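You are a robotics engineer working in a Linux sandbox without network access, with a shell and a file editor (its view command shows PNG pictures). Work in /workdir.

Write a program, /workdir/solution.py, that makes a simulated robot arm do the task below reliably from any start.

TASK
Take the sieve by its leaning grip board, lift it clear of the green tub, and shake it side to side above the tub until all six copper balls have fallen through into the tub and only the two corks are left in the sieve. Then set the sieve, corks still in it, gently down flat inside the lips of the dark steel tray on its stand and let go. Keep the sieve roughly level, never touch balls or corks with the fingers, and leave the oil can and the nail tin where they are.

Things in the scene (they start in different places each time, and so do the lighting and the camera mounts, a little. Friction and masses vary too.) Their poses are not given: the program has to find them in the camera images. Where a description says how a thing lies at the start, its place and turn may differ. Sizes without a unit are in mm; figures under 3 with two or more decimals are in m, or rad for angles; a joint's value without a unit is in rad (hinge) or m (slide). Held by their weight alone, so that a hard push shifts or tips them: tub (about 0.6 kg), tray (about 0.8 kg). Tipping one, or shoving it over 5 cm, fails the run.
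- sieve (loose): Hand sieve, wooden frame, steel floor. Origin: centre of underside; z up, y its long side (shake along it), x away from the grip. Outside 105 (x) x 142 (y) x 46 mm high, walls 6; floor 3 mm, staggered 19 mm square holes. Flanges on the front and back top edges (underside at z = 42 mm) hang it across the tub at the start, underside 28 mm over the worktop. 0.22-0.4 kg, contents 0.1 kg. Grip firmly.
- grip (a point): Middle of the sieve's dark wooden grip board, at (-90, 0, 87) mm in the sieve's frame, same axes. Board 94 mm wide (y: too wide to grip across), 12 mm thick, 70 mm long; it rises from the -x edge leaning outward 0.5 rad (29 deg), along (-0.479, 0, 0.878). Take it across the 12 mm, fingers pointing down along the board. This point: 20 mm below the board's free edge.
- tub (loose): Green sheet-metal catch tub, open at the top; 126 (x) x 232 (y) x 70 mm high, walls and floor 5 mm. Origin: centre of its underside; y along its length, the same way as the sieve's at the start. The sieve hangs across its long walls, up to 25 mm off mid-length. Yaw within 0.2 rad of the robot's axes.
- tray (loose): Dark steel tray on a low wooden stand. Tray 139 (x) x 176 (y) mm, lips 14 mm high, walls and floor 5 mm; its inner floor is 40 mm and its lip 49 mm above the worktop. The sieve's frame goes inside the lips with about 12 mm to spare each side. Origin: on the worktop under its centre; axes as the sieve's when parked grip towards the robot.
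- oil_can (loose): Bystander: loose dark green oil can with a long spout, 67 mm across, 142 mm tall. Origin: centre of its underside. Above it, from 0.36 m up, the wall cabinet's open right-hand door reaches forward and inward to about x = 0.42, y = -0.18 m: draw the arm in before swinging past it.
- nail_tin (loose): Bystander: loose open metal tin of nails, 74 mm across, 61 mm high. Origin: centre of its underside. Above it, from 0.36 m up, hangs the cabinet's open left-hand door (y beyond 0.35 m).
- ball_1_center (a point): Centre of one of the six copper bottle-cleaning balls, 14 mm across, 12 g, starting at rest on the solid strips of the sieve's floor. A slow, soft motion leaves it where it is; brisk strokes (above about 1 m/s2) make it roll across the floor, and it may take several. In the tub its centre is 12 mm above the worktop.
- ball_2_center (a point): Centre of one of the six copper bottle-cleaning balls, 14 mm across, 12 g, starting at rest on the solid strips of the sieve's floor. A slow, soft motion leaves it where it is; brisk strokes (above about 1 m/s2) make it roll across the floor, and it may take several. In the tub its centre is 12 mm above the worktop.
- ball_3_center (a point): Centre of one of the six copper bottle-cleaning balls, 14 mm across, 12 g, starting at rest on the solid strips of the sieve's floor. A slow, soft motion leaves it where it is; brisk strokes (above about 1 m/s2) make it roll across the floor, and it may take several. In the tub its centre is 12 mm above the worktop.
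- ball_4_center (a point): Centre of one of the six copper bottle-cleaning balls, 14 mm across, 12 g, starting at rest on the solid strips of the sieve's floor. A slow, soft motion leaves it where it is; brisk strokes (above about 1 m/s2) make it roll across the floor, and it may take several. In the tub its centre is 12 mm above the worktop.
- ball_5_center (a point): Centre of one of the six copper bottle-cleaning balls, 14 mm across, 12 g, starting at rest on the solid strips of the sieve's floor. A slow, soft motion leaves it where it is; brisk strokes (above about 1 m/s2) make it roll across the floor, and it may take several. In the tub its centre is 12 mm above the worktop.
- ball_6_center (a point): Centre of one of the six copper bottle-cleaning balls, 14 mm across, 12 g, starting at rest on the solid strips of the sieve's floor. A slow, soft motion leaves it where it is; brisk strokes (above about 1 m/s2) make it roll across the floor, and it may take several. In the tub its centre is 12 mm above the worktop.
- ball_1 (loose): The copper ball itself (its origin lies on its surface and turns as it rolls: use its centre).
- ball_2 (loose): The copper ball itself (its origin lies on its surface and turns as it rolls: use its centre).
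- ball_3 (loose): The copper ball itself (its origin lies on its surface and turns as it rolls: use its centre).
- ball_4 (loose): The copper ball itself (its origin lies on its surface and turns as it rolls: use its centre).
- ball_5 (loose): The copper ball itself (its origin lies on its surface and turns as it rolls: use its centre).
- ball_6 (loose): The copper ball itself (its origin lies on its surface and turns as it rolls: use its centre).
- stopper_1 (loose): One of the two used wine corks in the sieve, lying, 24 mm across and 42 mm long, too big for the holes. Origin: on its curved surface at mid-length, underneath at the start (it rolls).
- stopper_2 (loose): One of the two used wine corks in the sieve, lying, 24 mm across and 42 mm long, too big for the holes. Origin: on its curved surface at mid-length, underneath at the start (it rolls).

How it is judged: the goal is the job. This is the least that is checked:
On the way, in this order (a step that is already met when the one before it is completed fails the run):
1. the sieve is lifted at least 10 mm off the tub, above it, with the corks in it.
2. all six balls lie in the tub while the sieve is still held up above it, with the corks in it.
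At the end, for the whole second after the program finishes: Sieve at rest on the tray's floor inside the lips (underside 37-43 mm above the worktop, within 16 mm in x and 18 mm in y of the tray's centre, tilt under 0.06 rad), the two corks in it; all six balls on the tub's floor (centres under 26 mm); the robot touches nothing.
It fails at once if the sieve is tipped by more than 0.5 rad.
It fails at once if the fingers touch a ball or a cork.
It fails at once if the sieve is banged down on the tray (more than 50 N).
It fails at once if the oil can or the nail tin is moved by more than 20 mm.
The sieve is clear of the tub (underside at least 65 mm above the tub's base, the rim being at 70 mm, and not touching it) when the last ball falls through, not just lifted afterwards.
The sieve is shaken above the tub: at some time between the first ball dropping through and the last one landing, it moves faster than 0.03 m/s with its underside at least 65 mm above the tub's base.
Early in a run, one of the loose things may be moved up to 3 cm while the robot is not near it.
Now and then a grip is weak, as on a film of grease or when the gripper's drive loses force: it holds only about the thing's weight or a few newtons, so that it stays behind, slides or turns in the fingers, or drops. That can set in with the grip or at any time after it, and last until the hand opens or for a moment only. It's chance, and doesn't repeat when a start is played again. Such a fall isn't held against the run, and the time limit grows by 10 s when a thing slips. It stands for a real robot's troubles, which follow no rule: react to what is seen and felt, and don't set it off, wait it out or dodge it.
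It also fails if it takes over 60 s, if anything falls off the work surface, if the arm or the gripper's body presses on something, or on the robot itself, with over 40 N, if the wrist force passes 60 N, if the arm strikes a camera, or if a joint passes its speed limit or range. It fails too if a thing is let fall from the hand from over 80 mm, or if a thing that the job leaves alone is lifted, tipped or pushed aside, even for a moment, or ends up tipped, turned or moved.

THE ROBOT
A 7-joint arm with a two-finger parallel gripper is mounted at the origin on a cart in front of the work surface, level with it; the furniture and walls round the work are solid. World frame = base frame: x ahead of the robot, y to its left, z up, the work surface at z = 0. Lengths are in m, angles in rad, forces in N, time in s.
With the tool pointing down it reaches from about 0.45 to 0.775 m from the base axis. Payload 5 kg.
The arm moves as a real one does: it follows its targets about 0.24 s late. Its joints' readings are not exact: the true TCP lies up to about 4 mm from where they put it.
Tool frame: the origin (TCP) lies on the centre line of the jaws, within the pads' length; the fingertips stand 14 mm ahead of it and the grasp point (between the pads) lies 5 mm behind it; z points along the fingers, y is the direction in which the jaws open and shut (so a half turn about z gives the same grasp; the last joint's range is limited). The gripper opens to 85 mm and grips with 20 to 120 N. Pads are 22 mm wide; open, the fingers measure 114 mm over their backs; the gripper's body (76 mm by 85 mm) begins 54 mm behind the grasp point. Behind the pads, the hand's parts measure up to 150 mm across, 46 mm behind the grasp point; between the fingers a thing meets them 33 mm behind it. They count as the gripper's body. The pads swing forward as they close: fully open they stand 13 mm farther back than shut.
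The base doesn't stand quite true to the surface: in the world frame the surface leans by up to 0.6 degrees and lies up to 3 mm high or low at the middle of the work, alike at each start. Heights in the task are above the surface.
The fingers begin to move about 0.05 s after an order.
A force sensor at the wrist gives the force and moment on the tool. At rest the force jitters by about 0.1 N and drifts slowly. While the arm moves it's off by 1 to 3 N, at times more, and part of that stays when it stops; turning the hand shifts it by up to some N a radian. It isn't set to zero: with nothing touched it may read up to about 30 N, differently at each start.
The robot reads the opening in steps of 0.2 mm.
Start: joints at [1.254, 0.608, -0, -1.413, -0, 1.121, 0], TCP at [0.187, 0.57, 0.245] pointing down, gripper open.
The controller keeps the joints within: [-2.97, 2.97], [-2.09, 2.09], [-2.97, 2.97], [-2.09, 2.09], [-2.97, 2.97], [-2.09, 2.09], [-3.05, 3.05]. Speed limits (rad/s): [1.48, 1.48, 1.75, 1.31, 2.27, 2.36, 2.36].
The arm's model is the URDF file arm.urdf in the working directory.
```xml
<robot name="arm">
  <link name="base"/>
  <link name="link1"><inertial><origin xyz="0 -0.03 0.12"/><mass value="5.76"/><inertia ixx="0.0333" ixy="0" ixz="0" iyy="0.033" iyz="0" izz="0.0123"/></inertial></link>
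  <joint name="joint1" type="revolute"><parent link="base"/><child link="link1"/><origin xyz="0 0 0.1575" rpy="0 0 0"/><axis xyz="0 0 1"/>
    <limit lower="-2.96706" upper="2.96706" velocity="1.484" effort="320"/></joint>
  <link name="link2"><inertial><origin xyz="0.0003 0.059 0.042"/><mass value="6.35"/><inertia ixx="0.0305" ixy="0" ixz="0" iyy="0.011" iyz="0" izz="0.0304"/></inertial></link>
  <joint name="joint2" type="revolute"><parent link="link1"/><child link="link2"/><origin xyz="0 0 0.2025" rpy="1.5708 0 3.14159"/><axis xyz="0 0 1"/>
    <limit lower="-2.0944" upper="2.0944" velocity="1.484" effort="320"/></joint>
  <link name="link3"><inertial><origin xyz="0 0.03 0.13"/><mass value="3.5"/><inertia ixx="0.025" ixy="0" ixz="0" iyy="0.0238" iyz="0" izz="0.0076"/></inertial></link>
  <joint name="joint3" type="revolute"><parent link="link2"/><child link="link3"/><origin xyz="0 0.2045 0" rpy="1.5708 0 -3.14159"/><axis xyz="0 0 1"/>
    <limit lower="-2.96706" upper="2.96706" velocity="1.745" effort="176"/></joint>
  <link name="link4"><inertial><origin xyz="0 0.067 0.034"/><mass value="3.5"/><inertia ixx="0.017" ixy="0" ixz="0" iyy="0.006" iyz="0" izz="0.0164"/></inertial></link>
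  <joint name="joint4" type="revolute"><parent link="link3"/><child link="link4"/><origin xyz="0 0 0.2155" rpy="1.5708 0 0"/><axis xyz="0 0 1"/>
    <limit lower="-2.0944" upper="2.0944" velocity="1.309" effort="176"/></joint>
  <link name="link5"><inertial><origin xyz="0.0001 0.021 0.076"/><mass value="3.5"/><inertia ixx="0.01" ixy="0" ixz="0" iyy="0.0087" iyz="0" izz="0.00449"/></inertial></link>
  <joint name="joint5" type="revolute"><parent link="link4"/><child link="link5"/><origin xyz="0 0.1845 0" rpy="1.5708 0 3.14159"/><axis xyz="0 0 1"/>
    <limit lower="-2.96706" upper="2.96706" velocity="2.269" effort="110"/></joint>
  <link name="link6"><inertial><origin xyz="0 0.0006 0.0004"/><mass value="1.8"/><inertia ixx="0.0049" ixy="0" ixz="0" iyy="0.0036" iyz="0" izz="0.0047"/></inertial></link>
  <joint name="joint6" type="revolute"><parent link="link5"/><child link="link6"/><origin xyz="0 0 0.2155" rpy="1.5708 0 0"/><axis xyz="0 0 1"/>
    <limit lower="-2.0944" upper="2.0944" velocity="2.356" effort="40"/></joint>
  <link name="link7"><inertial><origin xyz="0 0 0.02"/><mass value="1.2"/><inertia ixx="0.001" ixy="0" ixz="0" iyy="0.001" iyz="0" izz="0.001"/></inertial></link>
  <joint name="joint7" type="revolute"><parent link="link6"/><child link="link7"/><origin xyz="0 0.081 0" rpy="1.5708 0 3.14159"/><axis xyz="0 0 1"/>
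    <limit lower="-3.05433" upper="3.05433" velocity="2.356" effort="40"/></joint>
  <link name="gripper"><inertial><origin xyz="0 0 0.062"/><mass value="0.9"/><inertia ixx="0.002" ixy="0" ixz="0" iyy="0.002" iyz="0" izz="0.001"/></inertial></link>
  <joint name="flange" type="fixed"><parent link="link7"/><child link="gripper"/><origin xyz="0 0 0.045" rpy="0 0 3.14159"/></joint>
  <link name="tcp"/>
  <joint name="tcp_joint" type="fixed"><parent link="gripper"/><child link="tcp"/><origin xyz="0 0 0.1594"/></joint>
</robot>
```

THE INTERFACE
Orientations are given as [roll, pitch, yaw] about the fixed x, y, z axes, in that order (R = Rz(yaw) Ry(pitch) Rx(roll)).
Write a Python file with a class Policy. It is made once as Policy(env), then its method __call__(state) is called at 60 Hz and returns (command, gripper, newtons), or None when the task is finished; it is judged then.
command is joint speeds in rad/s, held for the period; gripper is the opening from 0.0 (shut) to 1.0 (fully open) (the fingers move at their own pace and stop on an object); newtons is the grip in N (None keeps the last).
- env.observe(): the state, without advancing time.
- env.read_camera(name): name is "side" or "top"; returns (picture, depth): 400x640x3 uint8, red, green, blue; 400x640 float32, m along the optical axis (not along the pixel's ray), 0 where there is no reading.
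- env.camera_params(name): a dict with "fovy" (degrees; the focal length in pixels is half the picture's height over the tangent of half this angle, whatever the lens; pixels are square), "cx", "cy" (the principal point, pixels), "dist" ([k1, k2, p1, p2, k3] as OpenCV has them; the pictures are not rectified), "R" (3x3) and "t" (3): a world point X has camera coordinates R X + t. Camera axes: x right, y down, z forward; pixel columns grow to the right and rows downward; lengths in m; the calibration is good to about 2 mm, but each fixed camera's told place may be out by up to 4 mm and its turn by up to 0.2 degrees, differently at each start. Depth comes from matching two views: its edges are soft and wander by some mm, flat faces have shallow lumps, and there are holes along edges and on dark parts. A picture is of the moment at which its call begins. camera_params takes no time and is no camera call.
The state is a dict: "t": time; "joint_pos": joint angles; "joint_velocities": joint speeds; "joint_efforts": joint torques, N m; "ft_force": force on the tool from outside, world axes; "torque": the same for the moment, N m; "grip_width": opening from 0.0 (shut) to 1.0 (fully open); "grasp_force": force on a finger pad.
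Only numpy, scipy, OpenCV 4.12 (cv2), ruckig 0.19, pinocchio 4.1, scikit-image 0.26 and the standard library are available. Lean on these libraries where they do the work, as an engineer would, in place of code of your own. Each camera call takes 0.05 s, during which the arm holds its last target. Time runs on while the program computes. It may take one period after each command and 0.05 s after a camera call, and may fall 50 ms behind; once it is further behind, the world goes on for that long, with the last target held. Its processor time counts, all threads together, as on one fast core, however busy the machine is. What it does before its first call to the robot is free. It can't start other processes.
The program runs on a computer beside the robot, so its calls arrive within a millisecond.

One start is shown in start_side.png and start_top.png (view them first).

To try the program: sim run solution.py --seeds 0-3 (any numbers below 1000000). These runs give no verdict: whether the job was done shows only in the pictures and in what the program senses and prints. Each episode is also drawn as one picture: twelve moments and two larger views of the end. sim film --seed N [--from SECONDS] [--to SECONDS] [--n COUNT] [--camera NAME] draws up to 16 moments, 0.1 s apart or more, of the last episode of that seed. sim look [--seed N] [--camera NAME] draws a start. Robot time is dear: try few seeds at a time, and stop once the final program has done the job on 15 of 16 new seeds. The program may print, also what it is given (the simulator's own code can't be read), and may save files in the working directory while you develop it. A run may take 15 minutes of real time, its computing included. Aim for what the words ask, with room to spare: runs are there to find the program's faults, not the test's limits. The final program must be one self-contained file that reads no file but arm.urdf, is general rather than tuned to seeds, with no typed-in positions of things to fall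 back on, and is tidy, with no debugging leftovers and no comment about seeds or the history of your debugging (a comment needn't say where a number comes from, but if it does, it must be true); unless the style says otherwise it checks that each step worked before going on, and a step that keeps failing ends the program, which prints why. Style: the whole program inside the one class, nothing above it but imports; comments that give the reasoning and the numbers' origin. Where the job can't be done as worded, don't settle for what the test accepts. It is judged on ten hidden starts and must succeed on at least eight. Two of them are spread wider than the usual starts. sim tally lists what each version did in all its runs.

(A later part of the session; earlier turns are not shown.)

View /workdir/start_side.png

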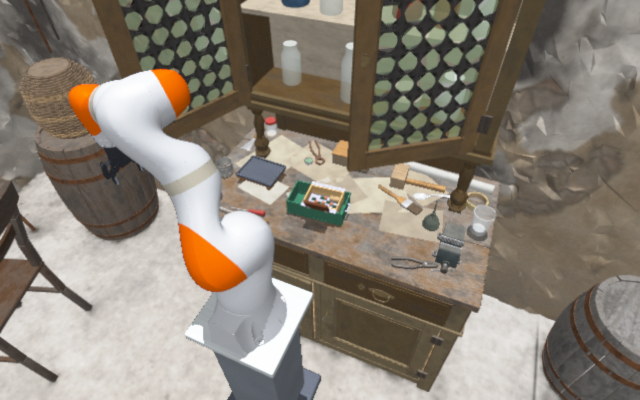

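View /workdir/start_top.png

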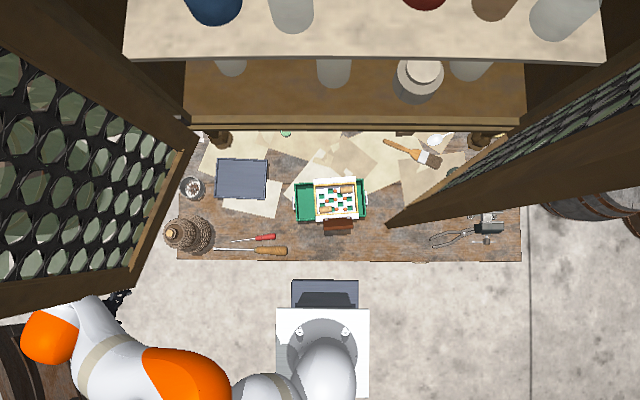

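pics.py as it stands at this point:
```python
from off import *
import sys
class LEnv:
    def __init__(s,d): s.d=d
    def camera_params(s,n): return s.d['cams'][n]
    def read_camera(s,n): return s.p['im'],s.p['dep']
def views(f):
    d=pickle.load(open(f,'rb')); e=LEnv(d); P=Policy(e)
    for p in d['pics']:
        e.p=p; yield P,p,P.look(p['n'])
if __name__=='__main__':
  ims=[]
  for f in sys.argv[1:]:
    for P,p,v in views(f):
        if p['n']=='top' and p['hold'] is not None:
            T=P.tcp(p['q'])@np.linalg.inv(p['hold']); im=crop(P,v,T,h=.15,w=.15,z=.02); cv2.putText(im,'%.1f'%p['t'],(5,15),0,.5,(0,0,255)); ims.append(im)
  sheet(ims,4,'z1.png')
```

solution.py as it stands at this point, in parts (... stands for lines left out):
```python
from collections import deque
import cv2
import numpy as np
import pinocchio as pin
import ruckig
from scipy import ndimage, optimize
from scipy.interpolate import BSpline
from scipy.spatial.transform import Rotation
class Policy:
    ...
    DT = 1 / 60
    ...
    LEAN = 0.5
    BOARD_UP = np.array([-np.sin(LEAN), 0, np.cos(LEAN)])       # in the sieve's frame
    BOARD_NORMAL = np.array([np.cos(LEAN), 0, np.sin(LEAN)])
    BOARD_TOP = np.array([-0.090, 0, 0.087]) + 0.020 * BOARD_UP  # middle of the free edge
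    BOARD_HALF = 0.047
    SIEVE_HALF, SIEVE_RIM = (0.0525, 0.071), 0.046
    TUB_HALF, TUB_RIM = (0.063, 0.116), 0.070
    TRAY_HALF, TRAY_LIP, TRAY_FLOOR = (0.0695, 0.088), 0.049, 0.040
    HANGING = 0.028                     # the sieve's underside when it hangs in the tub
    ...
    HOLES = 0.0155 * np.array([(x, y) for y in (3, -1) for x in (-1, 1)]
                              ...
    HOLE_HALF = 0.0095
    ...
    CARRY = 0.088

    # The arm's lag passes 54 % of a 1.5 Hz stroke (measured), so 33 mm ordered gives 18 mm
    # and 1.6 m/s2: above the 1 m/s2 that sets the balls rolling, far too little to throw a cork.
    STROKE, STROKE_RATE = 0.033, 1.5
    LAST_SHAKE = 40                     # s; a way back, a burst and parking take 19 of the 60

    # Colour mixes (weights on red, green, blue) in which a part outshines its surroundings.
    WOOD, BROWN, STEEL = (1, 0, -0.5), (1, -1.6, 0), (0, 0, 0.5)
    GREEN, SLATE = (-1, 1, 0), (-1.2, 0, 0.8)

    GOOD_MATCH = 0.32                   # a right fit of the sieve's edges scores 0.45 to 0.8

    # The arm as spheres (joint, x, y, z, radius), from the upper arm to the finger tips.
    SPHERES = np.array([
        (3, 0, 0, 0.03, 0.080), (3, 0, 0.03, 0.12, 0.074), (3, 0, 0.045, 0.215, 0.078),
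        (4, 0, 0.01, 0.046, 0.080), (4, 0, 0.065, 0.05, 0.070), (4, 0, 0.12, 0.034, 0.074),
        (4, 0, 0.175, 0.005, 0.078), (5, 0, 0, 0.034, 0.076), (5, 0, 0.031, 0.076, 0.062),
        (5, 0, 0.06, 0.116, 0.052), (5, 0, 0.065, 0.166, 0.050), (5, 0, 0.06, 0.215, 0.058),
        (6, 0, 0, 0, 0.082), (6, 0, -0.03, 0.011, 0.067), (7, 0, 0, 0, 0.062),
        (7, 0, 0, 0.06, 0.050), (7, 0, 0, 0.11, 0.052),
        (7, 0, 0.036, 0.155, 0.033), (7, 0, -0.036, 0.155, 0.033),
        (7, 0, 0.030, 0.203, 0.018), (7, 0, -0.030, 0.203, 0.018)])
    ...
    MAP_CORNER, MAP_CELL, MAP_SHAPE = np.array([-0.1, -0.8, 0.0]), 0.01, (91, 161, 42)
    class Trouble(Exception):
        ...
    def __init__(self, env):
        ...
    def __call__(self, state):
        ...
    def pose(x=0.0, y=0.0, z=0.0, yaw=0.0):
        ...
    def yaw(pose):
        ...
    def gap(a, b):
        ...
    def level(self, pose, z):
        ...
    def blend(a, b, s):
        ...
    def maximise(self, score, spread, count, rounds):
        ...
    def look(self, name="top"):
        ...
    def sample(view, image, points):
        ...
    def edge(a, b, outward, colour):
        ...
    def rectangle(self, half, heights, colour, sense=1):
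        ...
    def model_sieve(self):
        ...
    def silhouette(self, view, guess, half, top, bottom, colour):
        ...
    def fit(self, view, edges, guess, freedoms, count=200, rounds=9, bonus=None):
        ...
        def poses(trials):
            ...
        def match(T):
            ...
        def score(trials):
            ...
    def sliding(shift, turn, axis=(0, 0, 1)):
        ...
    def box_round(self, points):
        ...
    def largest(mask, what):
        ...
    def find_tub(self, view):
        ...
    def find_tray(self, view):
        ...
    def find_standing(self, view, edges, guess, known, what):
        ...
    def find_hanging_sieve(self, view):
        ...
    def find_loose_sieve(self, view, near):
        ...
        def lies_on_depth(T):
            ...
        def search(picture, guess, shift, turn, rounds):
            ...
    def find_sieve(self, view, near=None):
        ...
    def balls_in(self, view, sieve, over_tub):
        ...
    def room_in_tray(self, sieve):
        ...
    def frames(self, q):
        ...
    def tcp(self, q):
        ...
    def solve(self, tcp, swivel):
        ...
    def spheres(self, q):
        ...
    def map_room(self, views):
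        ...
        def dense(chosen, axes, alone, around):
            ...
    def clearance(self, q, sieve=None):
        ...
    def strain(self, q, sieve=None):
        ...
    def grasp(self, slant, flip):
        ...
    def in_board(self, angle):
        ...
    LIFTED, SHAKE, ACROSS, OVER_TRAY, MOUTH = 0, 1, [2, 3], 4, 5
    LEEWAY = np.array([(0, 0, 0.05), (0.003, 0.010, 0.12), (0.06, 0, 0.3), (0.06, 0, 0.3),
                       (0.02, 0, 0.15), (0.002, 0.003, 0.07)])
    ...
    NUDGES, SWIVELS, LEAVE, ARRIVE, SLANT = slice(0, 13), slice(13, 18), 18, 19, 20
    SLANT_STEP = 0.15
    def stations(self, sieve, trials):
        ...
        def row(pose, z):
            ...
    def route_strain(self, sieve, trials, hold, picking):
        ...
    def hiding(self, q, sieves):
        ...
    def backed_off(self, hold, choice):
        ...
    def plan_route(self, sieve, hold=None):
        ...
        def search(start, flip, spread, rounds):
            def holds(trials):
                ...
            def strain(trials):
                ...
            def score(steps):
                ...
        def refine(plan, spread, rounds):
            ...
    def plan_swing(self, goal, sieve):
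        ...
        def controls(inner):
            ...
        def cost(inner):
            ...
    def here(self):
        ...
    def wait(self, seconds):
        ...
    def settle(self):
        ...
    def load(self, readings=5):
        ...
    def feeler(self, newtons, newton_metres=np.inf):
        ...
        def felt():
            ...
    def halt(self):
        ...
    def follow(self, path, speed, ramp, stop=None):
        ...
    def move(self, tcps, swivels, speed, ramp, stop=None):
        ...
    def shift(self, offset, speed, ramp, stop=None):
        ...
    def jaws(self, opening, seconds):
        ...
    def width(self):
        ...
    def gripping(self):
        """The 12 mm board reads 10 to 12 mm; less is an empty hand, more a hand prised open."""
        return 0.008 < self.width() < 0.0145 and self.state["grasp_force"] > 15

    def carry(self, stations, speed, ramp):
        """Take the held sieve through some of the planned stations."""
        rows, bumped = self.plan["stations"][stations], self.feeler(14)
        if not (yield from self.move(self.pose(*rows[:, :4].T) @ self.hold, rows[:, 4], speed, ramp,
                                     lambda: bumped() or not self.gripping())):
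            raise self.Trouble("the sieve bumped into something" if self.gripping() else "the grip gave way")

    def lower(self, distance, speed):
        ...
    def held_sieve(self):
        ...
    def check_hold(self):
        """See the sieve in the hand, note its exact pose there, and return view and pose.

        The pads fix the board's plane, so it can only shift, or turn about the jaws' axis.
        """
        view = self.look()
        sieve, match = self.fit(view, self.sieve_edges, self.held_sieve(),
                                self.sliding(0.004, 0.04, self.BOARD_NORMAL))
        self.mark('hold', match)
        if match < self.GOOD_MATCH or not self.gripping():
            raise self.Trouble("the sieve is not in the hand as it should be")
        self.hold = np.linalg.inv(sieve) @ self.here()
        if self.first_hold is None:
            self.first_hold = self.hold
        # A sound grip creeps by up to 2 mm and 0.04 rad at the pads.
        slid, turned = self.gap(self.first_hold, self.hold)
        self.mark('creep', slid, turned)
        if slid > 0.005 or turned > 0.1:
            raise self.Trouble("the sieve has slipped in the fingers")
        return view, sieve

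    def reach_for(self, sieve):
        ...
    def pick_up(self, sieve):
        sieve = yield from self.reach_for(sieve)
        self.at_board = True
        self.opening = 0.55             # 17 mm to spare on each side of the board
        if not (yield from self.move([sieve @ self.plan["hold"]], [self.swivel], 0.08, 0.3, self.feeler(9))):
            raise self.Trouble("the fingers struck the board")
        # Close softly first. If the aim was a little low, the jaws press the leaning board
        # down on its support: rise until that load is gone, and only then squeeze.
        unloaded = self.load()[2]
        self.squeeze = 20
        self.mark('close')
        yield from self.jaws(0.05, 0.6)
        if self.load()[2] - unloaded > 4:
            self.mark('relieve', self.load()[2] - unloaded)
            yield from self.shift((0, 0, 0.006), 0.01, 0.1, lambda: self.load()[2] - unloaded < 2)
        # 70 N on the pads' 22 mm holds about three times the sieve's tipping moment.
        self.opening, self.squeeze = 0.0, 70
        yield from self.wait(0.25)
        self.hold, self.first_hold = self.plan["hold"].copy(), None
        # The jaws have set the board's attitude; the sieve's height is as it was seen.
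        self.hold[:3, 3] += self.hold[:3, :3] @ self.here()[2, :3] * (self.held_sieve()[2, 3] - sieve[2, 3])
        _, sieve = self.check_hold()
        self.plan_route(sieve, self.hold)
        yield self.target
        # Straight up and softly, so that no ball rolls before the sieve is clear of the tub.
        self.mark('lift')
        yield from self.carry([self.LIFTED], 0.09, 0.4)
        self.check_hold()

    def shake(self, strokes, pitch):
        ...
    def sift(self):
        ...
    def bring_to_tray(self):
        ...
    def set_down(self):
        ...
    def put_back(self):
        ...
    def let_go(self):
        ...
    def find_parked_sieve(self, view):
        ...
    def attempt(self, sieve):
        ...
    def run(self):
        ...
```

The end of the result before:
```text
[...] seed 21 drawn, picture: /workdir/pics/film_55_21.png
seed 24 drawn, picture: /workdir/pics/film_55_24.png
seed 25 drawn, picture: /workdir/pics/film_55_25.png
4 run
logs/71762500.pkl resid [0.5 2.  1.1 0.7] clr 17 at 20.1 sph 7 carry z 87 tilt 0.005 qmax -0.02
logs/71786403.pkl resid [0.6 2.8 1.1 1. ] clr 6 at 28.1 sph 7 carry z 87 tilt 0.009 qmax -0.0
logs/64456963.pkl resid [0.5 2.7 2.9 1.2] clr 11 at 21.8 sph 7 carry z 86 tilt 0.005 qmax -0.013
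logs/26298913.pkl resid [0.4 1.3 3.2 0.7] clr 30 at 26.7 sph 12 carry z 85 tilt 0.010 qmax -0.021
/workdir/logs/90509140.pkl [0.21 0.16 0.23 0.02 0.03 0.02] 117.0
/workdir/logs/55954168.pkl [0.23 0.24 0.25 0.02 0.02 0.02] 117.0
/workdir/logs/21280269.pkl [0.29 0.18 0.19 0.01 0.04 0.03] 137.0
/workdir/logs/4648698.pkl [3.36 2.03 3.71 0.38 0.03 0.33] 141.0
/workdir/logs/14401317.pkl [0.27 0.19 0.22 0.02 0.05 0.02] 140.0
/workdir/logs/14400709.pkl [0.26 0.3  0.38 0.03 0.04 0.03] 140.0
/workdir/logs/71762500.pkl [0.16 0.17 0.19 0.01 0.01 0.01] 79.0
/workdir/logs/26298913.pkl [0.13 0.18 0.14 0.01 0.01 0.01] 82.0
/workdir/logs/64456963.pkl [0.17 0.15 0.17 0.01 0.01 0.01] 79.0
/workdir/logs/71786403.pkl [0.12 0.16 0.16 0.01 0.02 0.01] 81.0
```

```bash
cd /workdir; cat > off9.py <<'E'
from pics import *
from scipy.spatial.transform import Rotation
Policy.mark=lambda s,*a:None
np.set_printoptions(linewidth=220,suppress=True,precision=3)
for f in sys.argv[1:]:
    print(f)
    for P,p,v in views(f):
        if p['hold'] is not None and p['n']=='top':
            E=P.tcp(p['q'])@np.linalg.inv(p['hold']); T,m=P.find_loose_sieve(v,E); C,mc=P.fit(v,P.sieve_edges,E,P.sliding(.004,.04,P.BOARD_NORMAL))
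            e=lambda T:Rotation.from_matrix(T[:3,:3]).as_euler('xyz')
            print('  %.1f'%p['t'],'exp',e(E),'constr',e(C),'%.2f'%mc,'free',e(T),'%.2f'%m,'dz %.1f'%((T[2,3]-E[2,3])*1e3))
E
python3 off9.py logs/71762500.pkl logs/41638200.pkl logs/34904150.pkl logs/26298913.pkl; python3 -c "
import pickle;L=pickle.load(open('logs/71786403.pkl','rb'))['log'];print(L[(L[:,0]>8.5)&(L[:,0]<9.2)][::4][:,[0,21,22]].round(3))"
```

```text
logs/71762500.pkl
  9.5 exp [-0.    -0.     0.013] constr [ 0.008 -0.     0.017] 0.60 free [0.012 0.026 0.012] 0.59 dz -0.3
  10.9 exp [-0.     0.     0.017] constr [-0.055 -0.001 -0.013] 0.61 free [-0.071  0.035 -0.015] 0.61 dz -3.3
  15.1 exp [-0.     0.    -0.008] constr [-0.     0.    -0.008] 0.62 free [-0.03   0.013 -0.013] 0.62 dz -0.8
  17.9 exp [-0.001  0.001 -0.008] constr [ 0.003  0.001 -0.006] 0.62 free [ 0.013  0.019 -0.013] 0.61 dz -2.0
  17.9 exp [ 0.002  0.001 -0.006] constr [ 0.002  0.001 -0.006] 0.62 free [ 0.011  0.023 -0.006] 0.62 dz -1.7
  21.4 exp [-0.001  0.     0.135] constr [-0.006  0.     0.132] 0.46 free [-0.016  0.141  0.148] 0.42 dz -7.7
  22.6 exp [-0.001  0.     0.207] constr [-0.002  0.     0.206] 0.45 free [-0.009  0.034  0.197] 0.44 dz -5.1
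logs/41638200.pkl
  10.4 exp [-0.    -0.     0.037] constr [ 0.008 -0.     0.041] 0.58 free [-0.022  0.028  0.033] 0.57 dz -0.9
  11.9 exp [-0.     0.     0.041] constr [-0.     0.     0.041] 0.60 free [-0.003  0.027  0.041] 0.60 dz -2.1
  15.7 exp [-0.     0.     0.034] constr [-0.048 -0.     0.008] 0.63 free [-0.085  0.026  0.009] 0.62 dz -5.0
  19.1 exp [-0.     0.001  0.034] constr [0.003 0.001 0.036] 0.62 free [0.    0.033 0.037] 0.61 dz -3.8
  19.1 exp [0.004 0.001 0.036] constr [0.004 0.001 0.037] 0.62 free [0.001 0.03  0.037] 0.62 dz -4.1
  21.7 exp [-0.001  0.    -0.233] constr [-0.001  0.    -0.234] 0.61 free [ 0.014  0.037 -0.228] 0.61 dz -6.0
  23.0 exp [-0.     0.    -0.143] constr [ 0.004  0.    -0.14 ] 0.62 free [ 0.023  0.024 -0.137] 0.62 dz -6.3
logs/34904150.pkl
  10.5 exp [-0.    -0.    -0.131] constr [ 0.001 -0.    -0.131] 0.62 free [ 0.001  0.02  -0.132] 0.62 dz 1.2
  11.9 exp [-0.001  0.    -0.123] constr [-0.003  0.    -0.124] 0.65 free [-0.036  0.043 -0.128] 0.63 dz 0.2
  16.2 exp [-0.     0.    -0.158] constr [-0.022  0.    -0.169] 0.67 free [-0.045  0.036 -0.166] 0.66 dz -1.0
  19.5 exp [-0.001  0.001 -0.158] constr [-0.003  0.001 -0.159] 0.69 free [-0.008  0.015 -0.156] 0.68 dz 1.8
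  19.5 exp [-0.003  0.001 -0.159] constr [-0.004  0.001 -0.159] 0.69 free [-0.012  0.032 -0.154] 0.68 dz -0.8
  20.9 exp [-0.001  0.001 -0.094] constr [ 0.062 -0.    -0.06 ] 0.59 free [ 0.002  0.014 -0.054] 0.65 dz -15.9
  32.0 exp [-0.    -0.    -0.148] constr [ 0.002 -0.    -0.147] 0.64 free [-0.039  0.03  -0.144] 0.61 dz -3.6
  33.4 exp [-0.001  0.    -0.155] constr [ 0.002  0.    -0.154] 0.68 free [ 0.003  0.031 -0.152] 0.67 dz 0.6
  33.4 exp [ 0.002  0.    -0.154] constr [ 0.001  0.    -0.154] 0.68 free [-0.014  0.004 -0.164] 0.67 dz 1.6
  37.1 exp [-0.001  0.    -0.032] constr [-0.025  0.    -0.045] 0.57 free [-0.032  0.012 -0.045] 0.57 dz 1.2
  38.3 exp [-0.001  0.    -0.12 ] constr [ 0.003  0.    -0.118] 0.58 free [-0.002  0.009 -0.116] 0.57 dz -0.4
logs/26298913.pkl
  10.8 exp [ 0.    -0.    -0.051] constr [ 0.002 -0.    -0.051] 0.65 free [-0.013  0.023 -0.045] 0.65 dz -1.6
  12.3 exp [-0.     0.    -0.038] constr [-0.006  0.    -0.041] 0.64 free [-0.018  0.036 -0.036] 0.64 dz -2.4
  16.5 exp [-0.     0.    -0.035] constr [-0.011  0.    -0.041] 0.63 free [-0.013  0.014 -0.041] 0.63 dz -2.4
  19.7 exp [-0.     0.001 -0.035] constr [-0.01   0.001 -0.041] 0.63 free [-0.011  0.02  -0.039] 0.64 dz -3.6
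  19.7 exp [-0.01   0.001 -0.041] constr [-0.01   0.001 -0.041] 0.63 free [ 0.009  0.037 -0.033] 0.63 dz -4.9
  22.8 exp [-0.    0.    0.05] constr [0.003 0.    0.051] 0.62 free [-0.032  0.014  0.044] 0.62 dz -4.0
  23.8 exp [-0.     0.     0.062] constr [0.004 0.    0.064] 0.63 free [-0.012  0.03   0.061] 0.64 dz -2.0
[[8.5080e+00 2.9900e-01 0.0000e+00]
 [8.5750e+00 2.4300e-01 0.0000e+00]
 [8.6420e+00 1.8500e-01 1.9000e-02]
 [8.7080e+00 1.3800e-01 2.2810e+01]
 [8.7750e+00 1.3800e-01 2.2826e+01]
 [8.8420e+00 1.3800e-01 2.2853e+01]
 [8.9080e+00 1.3800e-01 2.2811e+01]
 [8.9750e+00 1.3800e-01 2.2811e+01]
 [9.0420e+00 1.3800e-01 1.4612e+01]
 [9.1080e+00 1.3800e-01 1.3839e+01]]
```

```bash
cd /workdir; python3 - <<'E'
s=open('part3.py').read()
s=s.replace('self.state["grasp_force"] > 15','self.state["grasp_force"] > self.GRIP / 2')
s=s.replace("""        # 70 N on the pads' 22 mm holds about three times the sieve's tipping moment.
        self.opening, self.squeeze = 0.0, 70
""","""        self.opening, self.squeeze = 0.0, self.GRIP
""")
s=s.replace("up to 2 mm and 0.04 rad at the pads","up to about 3 mm and 0.07 rad at the pads").replace("slid > 0.005 or turned > 0.1:","slid > 0.006 or turned > 0.13:")
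s=s.replace('''"""The 12 mm board reads 10 to 12 mm; less is an empty hand, more a hand prised open."""''','''"""The board reads 10 to 12 mm: less is an empty hand, more a hand prised open."""''')
s=s.replace("""        if match < self.GOOD_MATCH or not self.gripping():
            raise self.Trouble("the sieve is not in the hand as it should be")
""","""        if not self.gripping():
            raise self.Trouble(f"the grip is weak or empty ({self.state['grasp_force']:.0f} N)")
        if match < self.GOOD_MATCH:
            raise self.Trouble("the sieve is not seen where the hand should have it")
""")
s=s.replace("""raise self.Trouble("the sieve bumped into something" if self.gripping() else "the grip gave way")""","""raise self.Trouble("the sieve hit something" if self.gripping() else "the grip gave way")""")
open('part3.py','w').write(s)
s=open('part1.py').read()
s=s.replace("""
    # Colour mixes""","""    GRIP = 70                           # N; on 22 mm pads, thrice the sieve's 0.45 N m of tipping

    # Colour mixes""")
open('part1.py','w').write(s)
E
cat > build.sh <<'E'
cat part[123].py | grep -v 'self\.mark(' > solution.py; cat part[123].py wrap.py > dev.py
E
sh build.sh; awk 'length>105{print FILENAME": "FNR": "length}' solution.py; cat solution.py | head -420
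```

```bash
cd /workdir; sleep 1; tail -n +421 solution.py | head -270
```

```bash
cd /workdir; sleep 1; tail -n +691 solution.py
```

```text
solution.py: 327: 108
solution.py: 463: 106
solution.py: 510: 107
solution.py: 598: 112
solution.py: 889: 109
solution.py: 902: 108
solution.py: 914: 106
solution.py: 990: 108
from collections import deque

import cv2
import numpy as np
import pinocchio as pin
import ruckig
from scipy import ndimage, optimize
from scipy.interpolate import BSpline
from scipy.spatial.transform import Rotation


class Policy:
    """Sift the copper balls into the tub, then park the sieve on the tray.

    Poses are 4x4 matrices in the robot's base frame; lengths are in metres.
    """

    DT = 1 / 60

    # ---- Sizes from the task description ----
    LEAN = 0.5
    BOARD_UP = np.array([-np.sin(LEAN), 0, np.cos(LEAN)])       # in the sieve's frame
    BOARD_NORMAL = np.array([np.cos(LEAN), 0, np.sin(LEAN)])
    BOARD_TOP = np.array([-0.090, 0, 0.087]) + 0.020 * BOARD_UP  # middle of the free edge
    BOARD_HALF = 0.047
    SIEVE_HALF, SIEVE_RIM = (0.0525, 0.071), 0.046
    TUB_HALF, TUB_RIM = (0.063, 0.116), 0.070
    TRAY_HALF, TRAY_LIP, TRAY_FLOOR = (0.0695, 0.088), 0.049, 0.040
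    HANGING = 0.028                     # the sieve's underside when it hangs in the tub
    # The holes' centres: a staggered pattern of 31 mm pitch, measured in the pictures.
    HOLES = 0.0155 * np.array([(x, y) for y in (3, -1) for x in (-1, 1)]
                              + [(x, y) for y in (1, -3) for x in (-2, 0, 2)])
    HOLE_HALF = 0.0095

    # The sieve is shaken and carried 18 mm over the tub's rim: clear of it even with some
    # sag, yet a dropped sieve falls only 60 mm back into the tub.
    CARRY = 0.088

    # The arm's lag passes 54 % of a 1.5 Hz stroke (measured), so 33 mm ordered gives 18 mm
    # and 1.6 m/s2: above the 1 m/s2 that sets the balls rolling, far too little to throw a cork.
    STROKE, STROKE_RATE = 0.033, 1.5
    LAST_SHAKE = 40                     # s; a way back, a burst and parking take 19 of the 60
    GRIP = 70                           # N; on 22 mm pads, thrice the sieve's 0.45 N m of tipping

    # Colour mixes (weights on red, green, blue) in which a part outshines its surroundings.
    WOOD, BROWN, STEEL = (1, 0, -0.5), (1, -1.6, 0), (0, 0, 0.5)
    GREEN, SLATE = (-1, 1, 0), (-1.2, 0, 0.8)

    GOOD_MATCH = 0.32                   # a right fit of the sieve's edges scores 0.45 to 0.8

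    # The arm as spheres (joint, x, y, z, radius), from the upper arm to the finger tips.
    SPHERES = np.array([
        (3, 0, 0, 0.03, 0.080), (3, 0, 0.03, 0.12, 0.074), (3, 0, 0.045, 0.215, 0.078),
        (4, 0, 0.01, 0.046, 0.080), (4, 0, 0.065, 0.05, 0.070), (4, 0, 0.12, 0.034, 0.074),
        (4, 0, 0.175, 0.005, 0.078), (5, 0, 0, 0.034, 0.076), (5, 0, 0.031, 0.076, 0.062),
        (5, 0, 0.06, 0.116, 0.052), (5, 0, 0.065, 0.166, 0.050), (5, 0, 0.06, 0.215, 0.058),
        (6, 0, 0, 0, 0.082), (6, 0, -0.03, 0.011, 0.067), (7, 0, 0, 0, 0.062),
        (7, 0, 0, 0.06, 0.050), (7, 0, 0, 0.11, 0.052),
        (7, 0, 0.036, 0.155, 0.033), (7, 0, -0.036, 0.155, 0.033),
        (7, 0, 0.030, 0.203, 0.018), (7, 0, -0.030, 0.203, 0.018)])

    # The room in 10 mm cubes. Above the map's top there are only the upright doors.
    MAP_CORNER, MAP_CELL, MAP_SHAPE = np.array([-0.1, -0.8, 0.0]), 0.01, (91, 161, 42)

    class Trouble(Exception):
        """A step did not work; the message says why."""

    def __init__(self, env):
        self.env = env
        self.rng = np.random.default_rng(0)
        model = pin.buildModelFromUrdf("arm.urdf")
        self.links = [model.jointPlacements[j].homogeneous for j in range(1, 8)]
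        self.tool = model.frames[model.getFrameId("tcp")].placement.homogeneous
        self.q_max = np.array(model.upperPositionLimit) - 0.008
        self.v_max = np.array(model.velocityLimit)
        length = [np.linalg.norm(link[:3, 3]) for link in self.links]
        self.shoulder = np.array([0, 0, length[0] + length[1]])
        self.upper_arm, self.forearm = length[2] + length[3], length[4] + length[5]
        self.hand = length[6] + self.tool[2, 3]
        self.cameras = {}
        self.sieve_edges = self.model_sieve()
        self.opening, self.squeeze = 1.0, 20.0
        self.state = self.target = self.tub = self.tray = self.room = self.plan = None
        # The tool's pose in the sieve's frame while it is held: as last seen, and as gripped.
        self.hold = self.first_hold = None
        self.loads = deque(maxlen=30)   # the wrist's force and torque over the last half second
        self.swivel = 0.0
        self.at_board = self.sifted = False
        self.script = self.run()

    def __call__(self, state):
        self.state = state
        self.loads.append(np.append(state["ft_force"], state["torque"]))
        if self.target is None:
            self.target = np.array(state["joint_pos"], float)
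        wanted = next(self.script, None)
        if wanted is None:
            return None
        speed = (np.clip(wanted, -self.q_max, self.q_max) - self.target) / self.DT
        speed /= max(1, abs(speed / (0.85 * self.v_max)).max())
        self.target = self.target + speed * self.DT
        return speed, self.opening, self.squeeze

    # ------------------------------------------------------------------ geometry

    @staticmethod
    def pose(x=0.0, y=0.0, z=0.0, yaw=0.0):
        """A level pose, or an array of them if the arguments are arrays."""
        x, y, z, yaw = np.broadcast_arrays(x, y, z, yaw)
        out = np.tile(np.eye(4), (*x.shape, 1, 1))
        out[..., 0, 0] = out[..., 1, 1] = np.cos(yaw)
        out[..., 1, 0], out[..., 0, 1] = np.sin(yaw), -np.sin(yaw)
        out[..., :3, 3] = np.stack([x, y, z], -1)
        return out

    @staticmethod
    def yaw(pose):
        return np.arctan2(pose[1, 0], pose[0, 0])

    @staticmethod
    def gap(a, b):
        """Distance and angle between two poses."""
        turn = Rotation.from_matrix(a[:3, :3].T @ b[:3, :3]).magnitude()
        return np.linalg.norm(a[:3, 3] - b[:3, 3]), turn

    def level(self, pose, z):
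        """The level pose at height z over the given one."""
        return self.pose(pose[0, 3], pose[1, 3], z, self.yaw(pose))

    @staticmethod
    def blend(a, b, s):
        """Poses at the fractions s of the straight way from a to b."""
        s = np.asarray(s, float)[:, None]
        turn = Rotation.from_matrix(a[:3, :3].T @ b[:3, :3]).as_rotvec()
        out = np.tile(np.eye(4), (len(s), 1, 1))
        out[:, :3, :3] = a[:3, :3] @ Rotation.from_rotvec(s * turn).as_matrix()
        out[:, :3, 3] = (1 - s) * a[:3, 3] + s * b[:3, 3]
        return out

    def maximise(self, score, spread, count, rounds):
        """Cross-entropy search about zero; returns the best vector and its score.

        It needs no gradients and steps over the small false peaks of an edge score.
        """
        mean, cov = np.zeros(len(spread)), np.diag(np.square(spread))
        best = mean
        for _ in range(rounds):
            trials = mean + self.rng.standard_normal((count, len(mean))) @ np.linalg.cholesky(cov).T
            trials[0] = best
            scores = score(trials)
            elite = trials[np.argsort(-scores)[:count // 12]]
            best, mean = elite[0], elite.mean(0)
            cov = 0.3 * cov + 0.7 * np.cov(elite.T)
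        return best, scores.max()

    # ------------------------------------------------------------------ seeing

    def look(self, name="top"):
        """One picture, with a world point for each pixel (NaN where depth is missing)."""
        if name not in self.cameras:
            cam = dict(self.env.camera_params(name))
            cam["f"] = f = 200 / np.tan(np.radians(cam["fovy"]) / 2)
            cam["eye"] = -cam["R"].T @ cam["t"]
            K = np.array([[f, 0, cam["cx"]], [0, f, cam["cy"]], [0, 0, 1]])
            pixels = np.dstack(np.meshgrid(np.arange(640.0), np.arange(400.0)))
            rays = cv2.undistortPoints(pixels.reshape(-1, 1, 2), K, cam["dist"])
            rays = np.dstack([rays.reshape(400, 640, 2), np.ones((400, 640))]) @ cam["R"]
            cam["rays"] = rays.astype(np.float32)
            self.cameras[name] = cam
        cam = self.cameras[name]
        picture, depth = self.env.read_camera(name)
        depth = np.where(depth > 0, depth, np.float32(np.nan))
        if "scale" not in cam:
            # Depth is off by up to a centimetre: scale it to put the worktop, the commonest
            # height near zero, at zero.
            z = cam["eye"][2] + cam["rays"][..., 2] * depth
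            cam["scale"] = float(cam["eye"][2] / (cam["eye"][2] - np.median(z[abs(z) < 0.025])))
        points = cam["eye"].astype(np.float32) + cam["rays"] * (cam["scale"] * depth)[..., None]
        return {"cam": cam, "rgb": picture.astype(np.float32), "points": points,
                "z": np.ascontiguousarray(points[..., 2])}

    @staticmethod
    def sample(view, image, points):
        """The image's values where an (n, m, 3) array of world points appears."""
        cam = view["cam"]
        local = (points @ cam["R"].T + cam["t"]).astype(np.float32)
        x, y = local[..., 0] / local[..., 2], local[..., 1] / local[..., 2]
        k1, k2, p1, p2, k3 = (float(k) for k in cam["dist"])
        r2 = x * x + y * y
        radial = 1 + r2 * (k1 + r2 * (k2 + r2 * k3))
        u = x * radial + 2 * p1 * x * y + p2 * (r2 + 2 * x * x)
        v = y * radial + 2 * p2 * x * y + p1 * (r2 + 2 * y * y)
        f = float(cam["f"])
        return cv2.remap(image, u * f + float(cam["cx"]), v * f + float(cam["cy"]),
                         cv2.INTER_LINEAR)

    @staticmethod
    def edge(a, b, outward, colour):
        """Probe pairs along an edge: rows of (point inside, point outside, colour mix).

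        A pair straddles the edge by 2.5 mm, a little under one pixel of the top camera.
        """
        a, b = np.array(a, float), np.array(b, float)
        count = max(2, round(np.linalg.norm(b - a) / 0.007))
        along = a + np.outer((np.arange(count) + 0.5) / count, b - a)
        step = 0.0025 * np.array(outward, float)
        return np.stack([along - step, along + step, np.tile(colour, (count, 1))], 1)

    def rectangle(self, half, heights, colour, sense=1):
        """Probes round a rectangle; heights are those of its +x, -x, +y and -y sides."""
        hx, hy = half
        sides = [((hx, -hy), (hx, hy), (1, 0)), ((-hx, -hy), (-hx, hy), (-1, 0)),
                 ((-hx, hy), (hx, hy), (0, 1)), ((-hx, -hy), (hx, -hy), (0, -1))]
        return np.vstack([self.edge((*a, z), (*b, z), (sense * n[0], sense * n[1], 0), colour)
                          for (a, b, n), z in zip(sides, heights)])

    def model_sieve(self):
        """The sieve's edges as seen from above: wooden rim, holes, flanges, dark board."""
        (hx, hy), z = self.SIEVE_HALF, self.SIEVE_RIM
        parts = [self.rectangle((hx, hy), [z] * 4, self.WOOD),
                 self.rectangle((hx - 0.006, hy - 0.006), [z] * 4, self.WOOD, sense=-1)]
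        for x, y in self.HOLES:
            hole = self.rectangle([self.HOLE_HALF] * 2, [0.003] * 4, self.STEEL, sense=-1)[1::3]
            parts.append(hole + [(x, y, 0), (x, y, 0), (0, 0, 0)])
        flange = hx + 0.018             # the flanges' width, measured in the pictures
        parts.append(self.edge((flange, -hy, z), (flange, hy, z), (1, 0, 0), self.STEEL))
        # The board's outer edge shows 2.5 mm inside its nominal place (measured likewise).
        lip = self.BOARD_TOP - 0.006 * self.BOARD_NORMAL + (0.0025, 0, 0)
        across = np.array([0, self.BOARD_HALF, 0])
        parts.append(self.edge(lip - across, lip + across, (-1, 0, 0), self.BROWN))
        for s in (1, -1):
            parts.append(self.edge((hx, s * hy, z), (flange, s * hy, z), (0, s, 0), self.STEEL))
            corner = self.BOARD_TOP + s * across
            parts.append(self.edge(corner, corner - 0.045 * self.BOARD_UP, (0, s, 0), self.BROWN))
        return np.vstack(parts)

    def silhouette(self, view, guess, half, top, bottom, colour):
        """A box's outline: a wall that faces the camera ends at its foot, others at the top."""
        eye = np.linalg.solve(guess, np.append(view["cam"]["eye"], 1))
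        facing = [eye[0] > half[0], eye[0] < -half[0], eye[1] > half[1], eye[1] < -half[1]]
        return self.rectangle(half, np.where(facing, bottom, top), colour)

    def fit(self, view, edges, guess, freedoms, count=200, rounds=9, bonus=None):
        """Move a model until its edges lie on the picture's; returns pose and match (0 to 1).

        Each row of freedoms is a shift (world axes) and a turn (own axes) of one sigma.
        """
        freedoms = np.array(freedoms, float)
        # Probes on the arm or a door, which stand well above the thing, must not vote.
        ceiling = guess[2, 3] + edges[:, 0, 2].max() + 0.05
        clear = 1 - cv2.dilate((view["z"] > ceiling).astype(np.float32), np.ones((5, 5)))
        image = np.dstack([view["rgb"], clear])
        probes, n = np.vstack([edges[:, 0], edges[:, 1]]), len(edges)

        def poses(trials):
            change = trials @ freedoms
            out = np.tile(guess, (len(trials), 1, 1))
            out[:, :3, 3] += change[:, :3]
            out[:, :3, :3] = guess[:3, :3] @ Rotation.from_rotvec(change[:, 3:]).as_matrix()
            return out

        def match(T):
            seen = self.sample(view, image, probes @ T[:, :3, :3].mT + T[:, None, :3, 3])
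            contrast = np.einsum("pnc,nc->pn", seen[:, :n, :3] - seen[:, n:, :3], edges[:, 2])
            # Saturating the contrast keeps a few strong false edges from winning.
            visible = seen[:, :n, 3] * seen[:, n:, 3]
            return (np.tanh(contrast / 60) * visible).mean(1), visible.mean(1)

        def score(trials):
            T = poses(trials)
            return match(T)[0] + (bonus(T) if bonus else 0)

        best = poses(self.maximise(score, np.ones(len(freedoms)), count, rounds)[0][None])
        votes, visible = match(best)
        return best[0], votes[0] / max(visible[0], 0.7)

    @staticmethod
    def sliding(shift, turn, axis=(0, 0, 1)):
        """Freedoms to slide horizontally and to turn about one axis."""
        return [(shift, 0, 0, 0, 0, 0), (0, shift, 0, 0, 0, 0), (0, 0, 0, *(turn * np.array(axis)))]

    def box_round(self, points):
        """The level pose of the smallest rectangle round points, x away from the robot."""
        centre, _, degrees = cv2.minAreaRect(points[np.isfinite(points[:, 0]), :2])
        return self.pose(*centre, 0, np.radians((degrees + 45) % 90 - 45))

    @staticmethod
    def largest(mask, what):
        labels, count = ndimage.label(mask)
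        if count == 0:
            raise Policy.Trouble(f"the {what} is not in the picture")
        return labels == 1 + np.argmax(np.bincount(labels.ravel())[1:])

    def find_tub(self, view):
        """The tub's pose, from its green in the first picture and from its last pose later."""
        guess = self.tub
        if guess is None:
            red, green, blue = view["rgb"].transpose(2, 0, 1)
            mask = (green > 1.3 * red + 5) & (green > blue) & (abs(view["z"] - 0.04) < 0.06)
            mask = cv2.morphologyEx(mask.astype(np.uint8), cv2.MORPH_OPEN, np.ones((2, 2)))
            # The sieve cuts the green in two: join the ends across it.
            joined = self.largest(cv2.dilate(mask, np.ones((15, 51))), "tub")
            guess = self.box_round(view["points"][joined & (mask > 0)])
        heights, inside = [self.TUB_RIM] * 4, np.subtract(self.TUB_HALF, 0.005)
        edges = np.vstack([self.silhouette(view, guess, self.TUB_HALF, self.TUB_RIM, 0, self.GREEN),
                           self.rectangle(self.TUB_HALF, heights, self.GREEN),
                           self.rectangle(inside, heights, self.GREEN, sense=-1)])
        edges = edges[abs(edges[:, 0, 1]) > 0.045]          # the sieve hides the middle
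        return self.find_standing(view, edges, guess, self.tub, "tub")

    def find_tray(self, view):
        """The tray's pose: at first it is the one wide grey plateau 40 to 49 mm high."""
        guess = self.tray
        if guess is None:
            red, green, blue = view["rgb"].transpose(2, 0, 1)
            grey = (blue > 0.75 * red) & (green < 1.25 * red) & (red < 215)
            mask = grey & (abs(view["z"] - 0.043) < 0.018) & (view["points"][..., 0] > 0.3)
            mask = cv2.morphologyEx(mask.astype(np.uint8), cv2.MORPH_CLOSE, np.ones((2, 2)))
            mask = cv2.morphologyEx(mask, cv2.MORPH_OPEN, np.ones((15, 15)))
            guess = self.box_round(view["points"][self.largest(mask, "tray")])
        edges = self.silhouette(view, guess, self.TRAY_HALF, self.TRAY_LIP, self.TRAY_LIP - 0.014,
                                self.SLATE)
        return self.find_standing(view, edges, guess, self.tray, "tray")

    def find_standing(self, view, edges, guess, known, what):
        """Fit a thing that stands on the worktop, up to 3 cm from the guess."""
        fits = [self.fit(view, edges, guess, self.sliding(shift, 0.06), 300, 6) for shift in (0.008, 0.025)]
        pose, match = self.fit(view, edges, max(fits, key=lambda f: f[1])[0], self.sliding(0.003, 0.015))
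        if known is None:
            if match < 0.25:
                raise self.Trouble(f"the {what} could not be made out")
            return pose
        # Later views are partly hidden by the arm: believe a move only on clear evidence.
        _, unmoved = self.fit(view, edges, known, self.sliding(0.0005, 0.003), 50, 2)
        return pose if match > unmoved + 0.06 else known

    def find_hanging_sieve(self, view):
        """The sieve in the tub, where it has 5 mm of play across and 40 mm along: pose, match."""
        freedoms = [(*(0.004 * self.tub[:3, 0]), 0, 0, 0), (*(0.022 * self.tub[:3, 1]), 0, 0, 0),
                    (0, 0, 0, 0, 0, 0.025)]
        guess, _ = self.fit(view, self.sieve_edges, self.level(self.tub, self.HANGING), freedoms, 400, 4)
        return self.fit(view, self.sieve_edges, guess, self.sliding(0.002, 0.015))

    def find_loose_sieve(self, view, near):
        """The sieve in any attitude, after a slip: pose, match.

        Its heights in the depth picture lead the search in from afar; the edges finish it.
        """
        across = np.linspace(-1, 1, 5)
        # Flanges, floor and board; soft depth edges make the first two read 3 mm low.
        skin = [(x, 0.055 * y, self.SIEVE_RIM - 0.003) for x in (-0.056, 0.056) for y in across]
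        skin += [(x, 0.04 * y, 0) for x in (-0.02, 0.02) for y in across]
        skin += [self.BOARD_TOP - down * self.BOARD_UP + (0.003, 0.032 * y, 0)
                 for down in (0.006, 0.016) for y in across]
        skin = np.array(skin)
        soft = dict(view, rgb=cv2.GaussianBlur(view["rgb"], (0, 0), 1.2) * 2)

        def lies_on_depth(T):
            points = skin @ T[:, :3, :3].mT + T[:, None, :3, 3]
            error = np.nan_to_num(self.sample(view, view["z"], points) - points[..., 2], nan=0.012)
            return -np.minimum(np.square(error / 0.025), 1).mean(1)

        def search(picture, guess, shift, turn, rounds):
            pose, match = self.fit(picture, self.sieve_edges, guess, np.diag([shift] * 3 + [turn] * 3),
                                   150, rounds, lies_on_depth)
            return match + lies_on_depth(pose[None])[0], match, pose

        # It may have fallen some way off: start from the middle of the pale wood and cork.
        red, green, blue = view["rgb"].transpose(2, 0, 1)
        wood = view["points"][(red - blue > 70) & (green > 0.7 * red) & (abs(view["z"] - 0.085) < 0.065)]
        wood = wood[(abs(wood[:, :2] - near[:2, 3]) < (0.1, 0.2)).all(1)]
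        middle = np.median(wood, 0) - (0, 0, 0.025) if len(wood) > 60 else near[:3, 3]
        found = []
        for roll, pitch in ((0, 0), (0, -0.3), (0, 0.3), (-0.35, 0), (0.35, 0), (0, 0)):
            guess = self.pose(*middle, self.yaw(near))
            guess[:3, :3] = guess[:3, :3] @ Rotation.from_rotvec((roll, pitch, 0)).as_matrix()
            found.append(search(view, search(soft, guess, 0.018, 0.16, 8)[2], 0.004, 0.05, 5))
        _, match, pose = search(view, max(found, key=lambda f: f[0])[2], 0.003, 0.04, 12)
        return pose, match

    def find_sieve(self, view, near=None):
        """The sieve lying free: hanging in the tub, or, if it fell at near, wherever it lies."""
        pose, match = self.find_hanging_sieve(view)
        if near is not None or match < self.GOOD_MATCH:
            loose, loose_match = self.find_loose_sieve(view, self.tub if near is None else near)
            # Six freedoms always fit a little better than three.
            if loose_match > match + 0.06:
                pose, match = loose, loose_match
        if match < self.GOOD_MATCH:
            raise self.Trouble("the sieve could not be made out")
        return pose

    def balls_in(self, view, sieve, over_tub):
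        """Whether any copper shows on the sieve's floor."""
        y, x = np.meshgrid(np.arange(-0.066, 0.067, 0.002), np.arange(-0.048, 0.049, 0.002))
        floor = np.dstack([x, y, np.full_like(x, 0.004)]) @ sieve[:3, :3].T + sieve[:3, 3]
        colours = ndimage.gaussian_filter(self.sample(view, view["rgb"], floor), (0.7, 0.7, 0))
        red, green, blue = colours.transpose(2, 0, 1)
        # In sample pictures of many lightings a ball scored 43 or more, cork and wood 27 or less.
        copper = red - green - 0.5 * abs(green - blue)
        if over_tub:                    # balls already in the tub show through the holes
            for hx, hy in self.HOLES:
                copper[np.maximum(abs(x - hx), abs(y - hy)) < self.HOLE_HALF + 0.003] = 0
        return copper.max() > 33

    def room_in_tray(self, sieve):
        """The least gap between a corner of the sieve's frame and the tray's lips."""
        corners = np.array([(x, y, 0, 1) for x in (-1, 1) for y in (-1, 1)]) * (*self.SIEVE_HALF, 0, 1)
        corners = corners @ np.linalg.solve(self.tray, sieve).T
        return (np.subtract(self.TRAY_HALF, 0.005) - abs(corners[:, :2])).min()

    # ------------------------------------------------------------------ kinematics

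    def frames(self, q):
        """The seven joint frames, (n, 7, 4, 4), of n postures at once."""
        spin = np.tile(np.eye(4), (len(q), 7, 1, 1))
        spin[..., 0, 0] = spin[..., 1, 1] = np.cos(q)
        spin[..., 1, 0] = np.sin(q)
        spin[..., 0, 1] = -spin[..., 1, 0]
        out = np.array(self.links) @ spin
```

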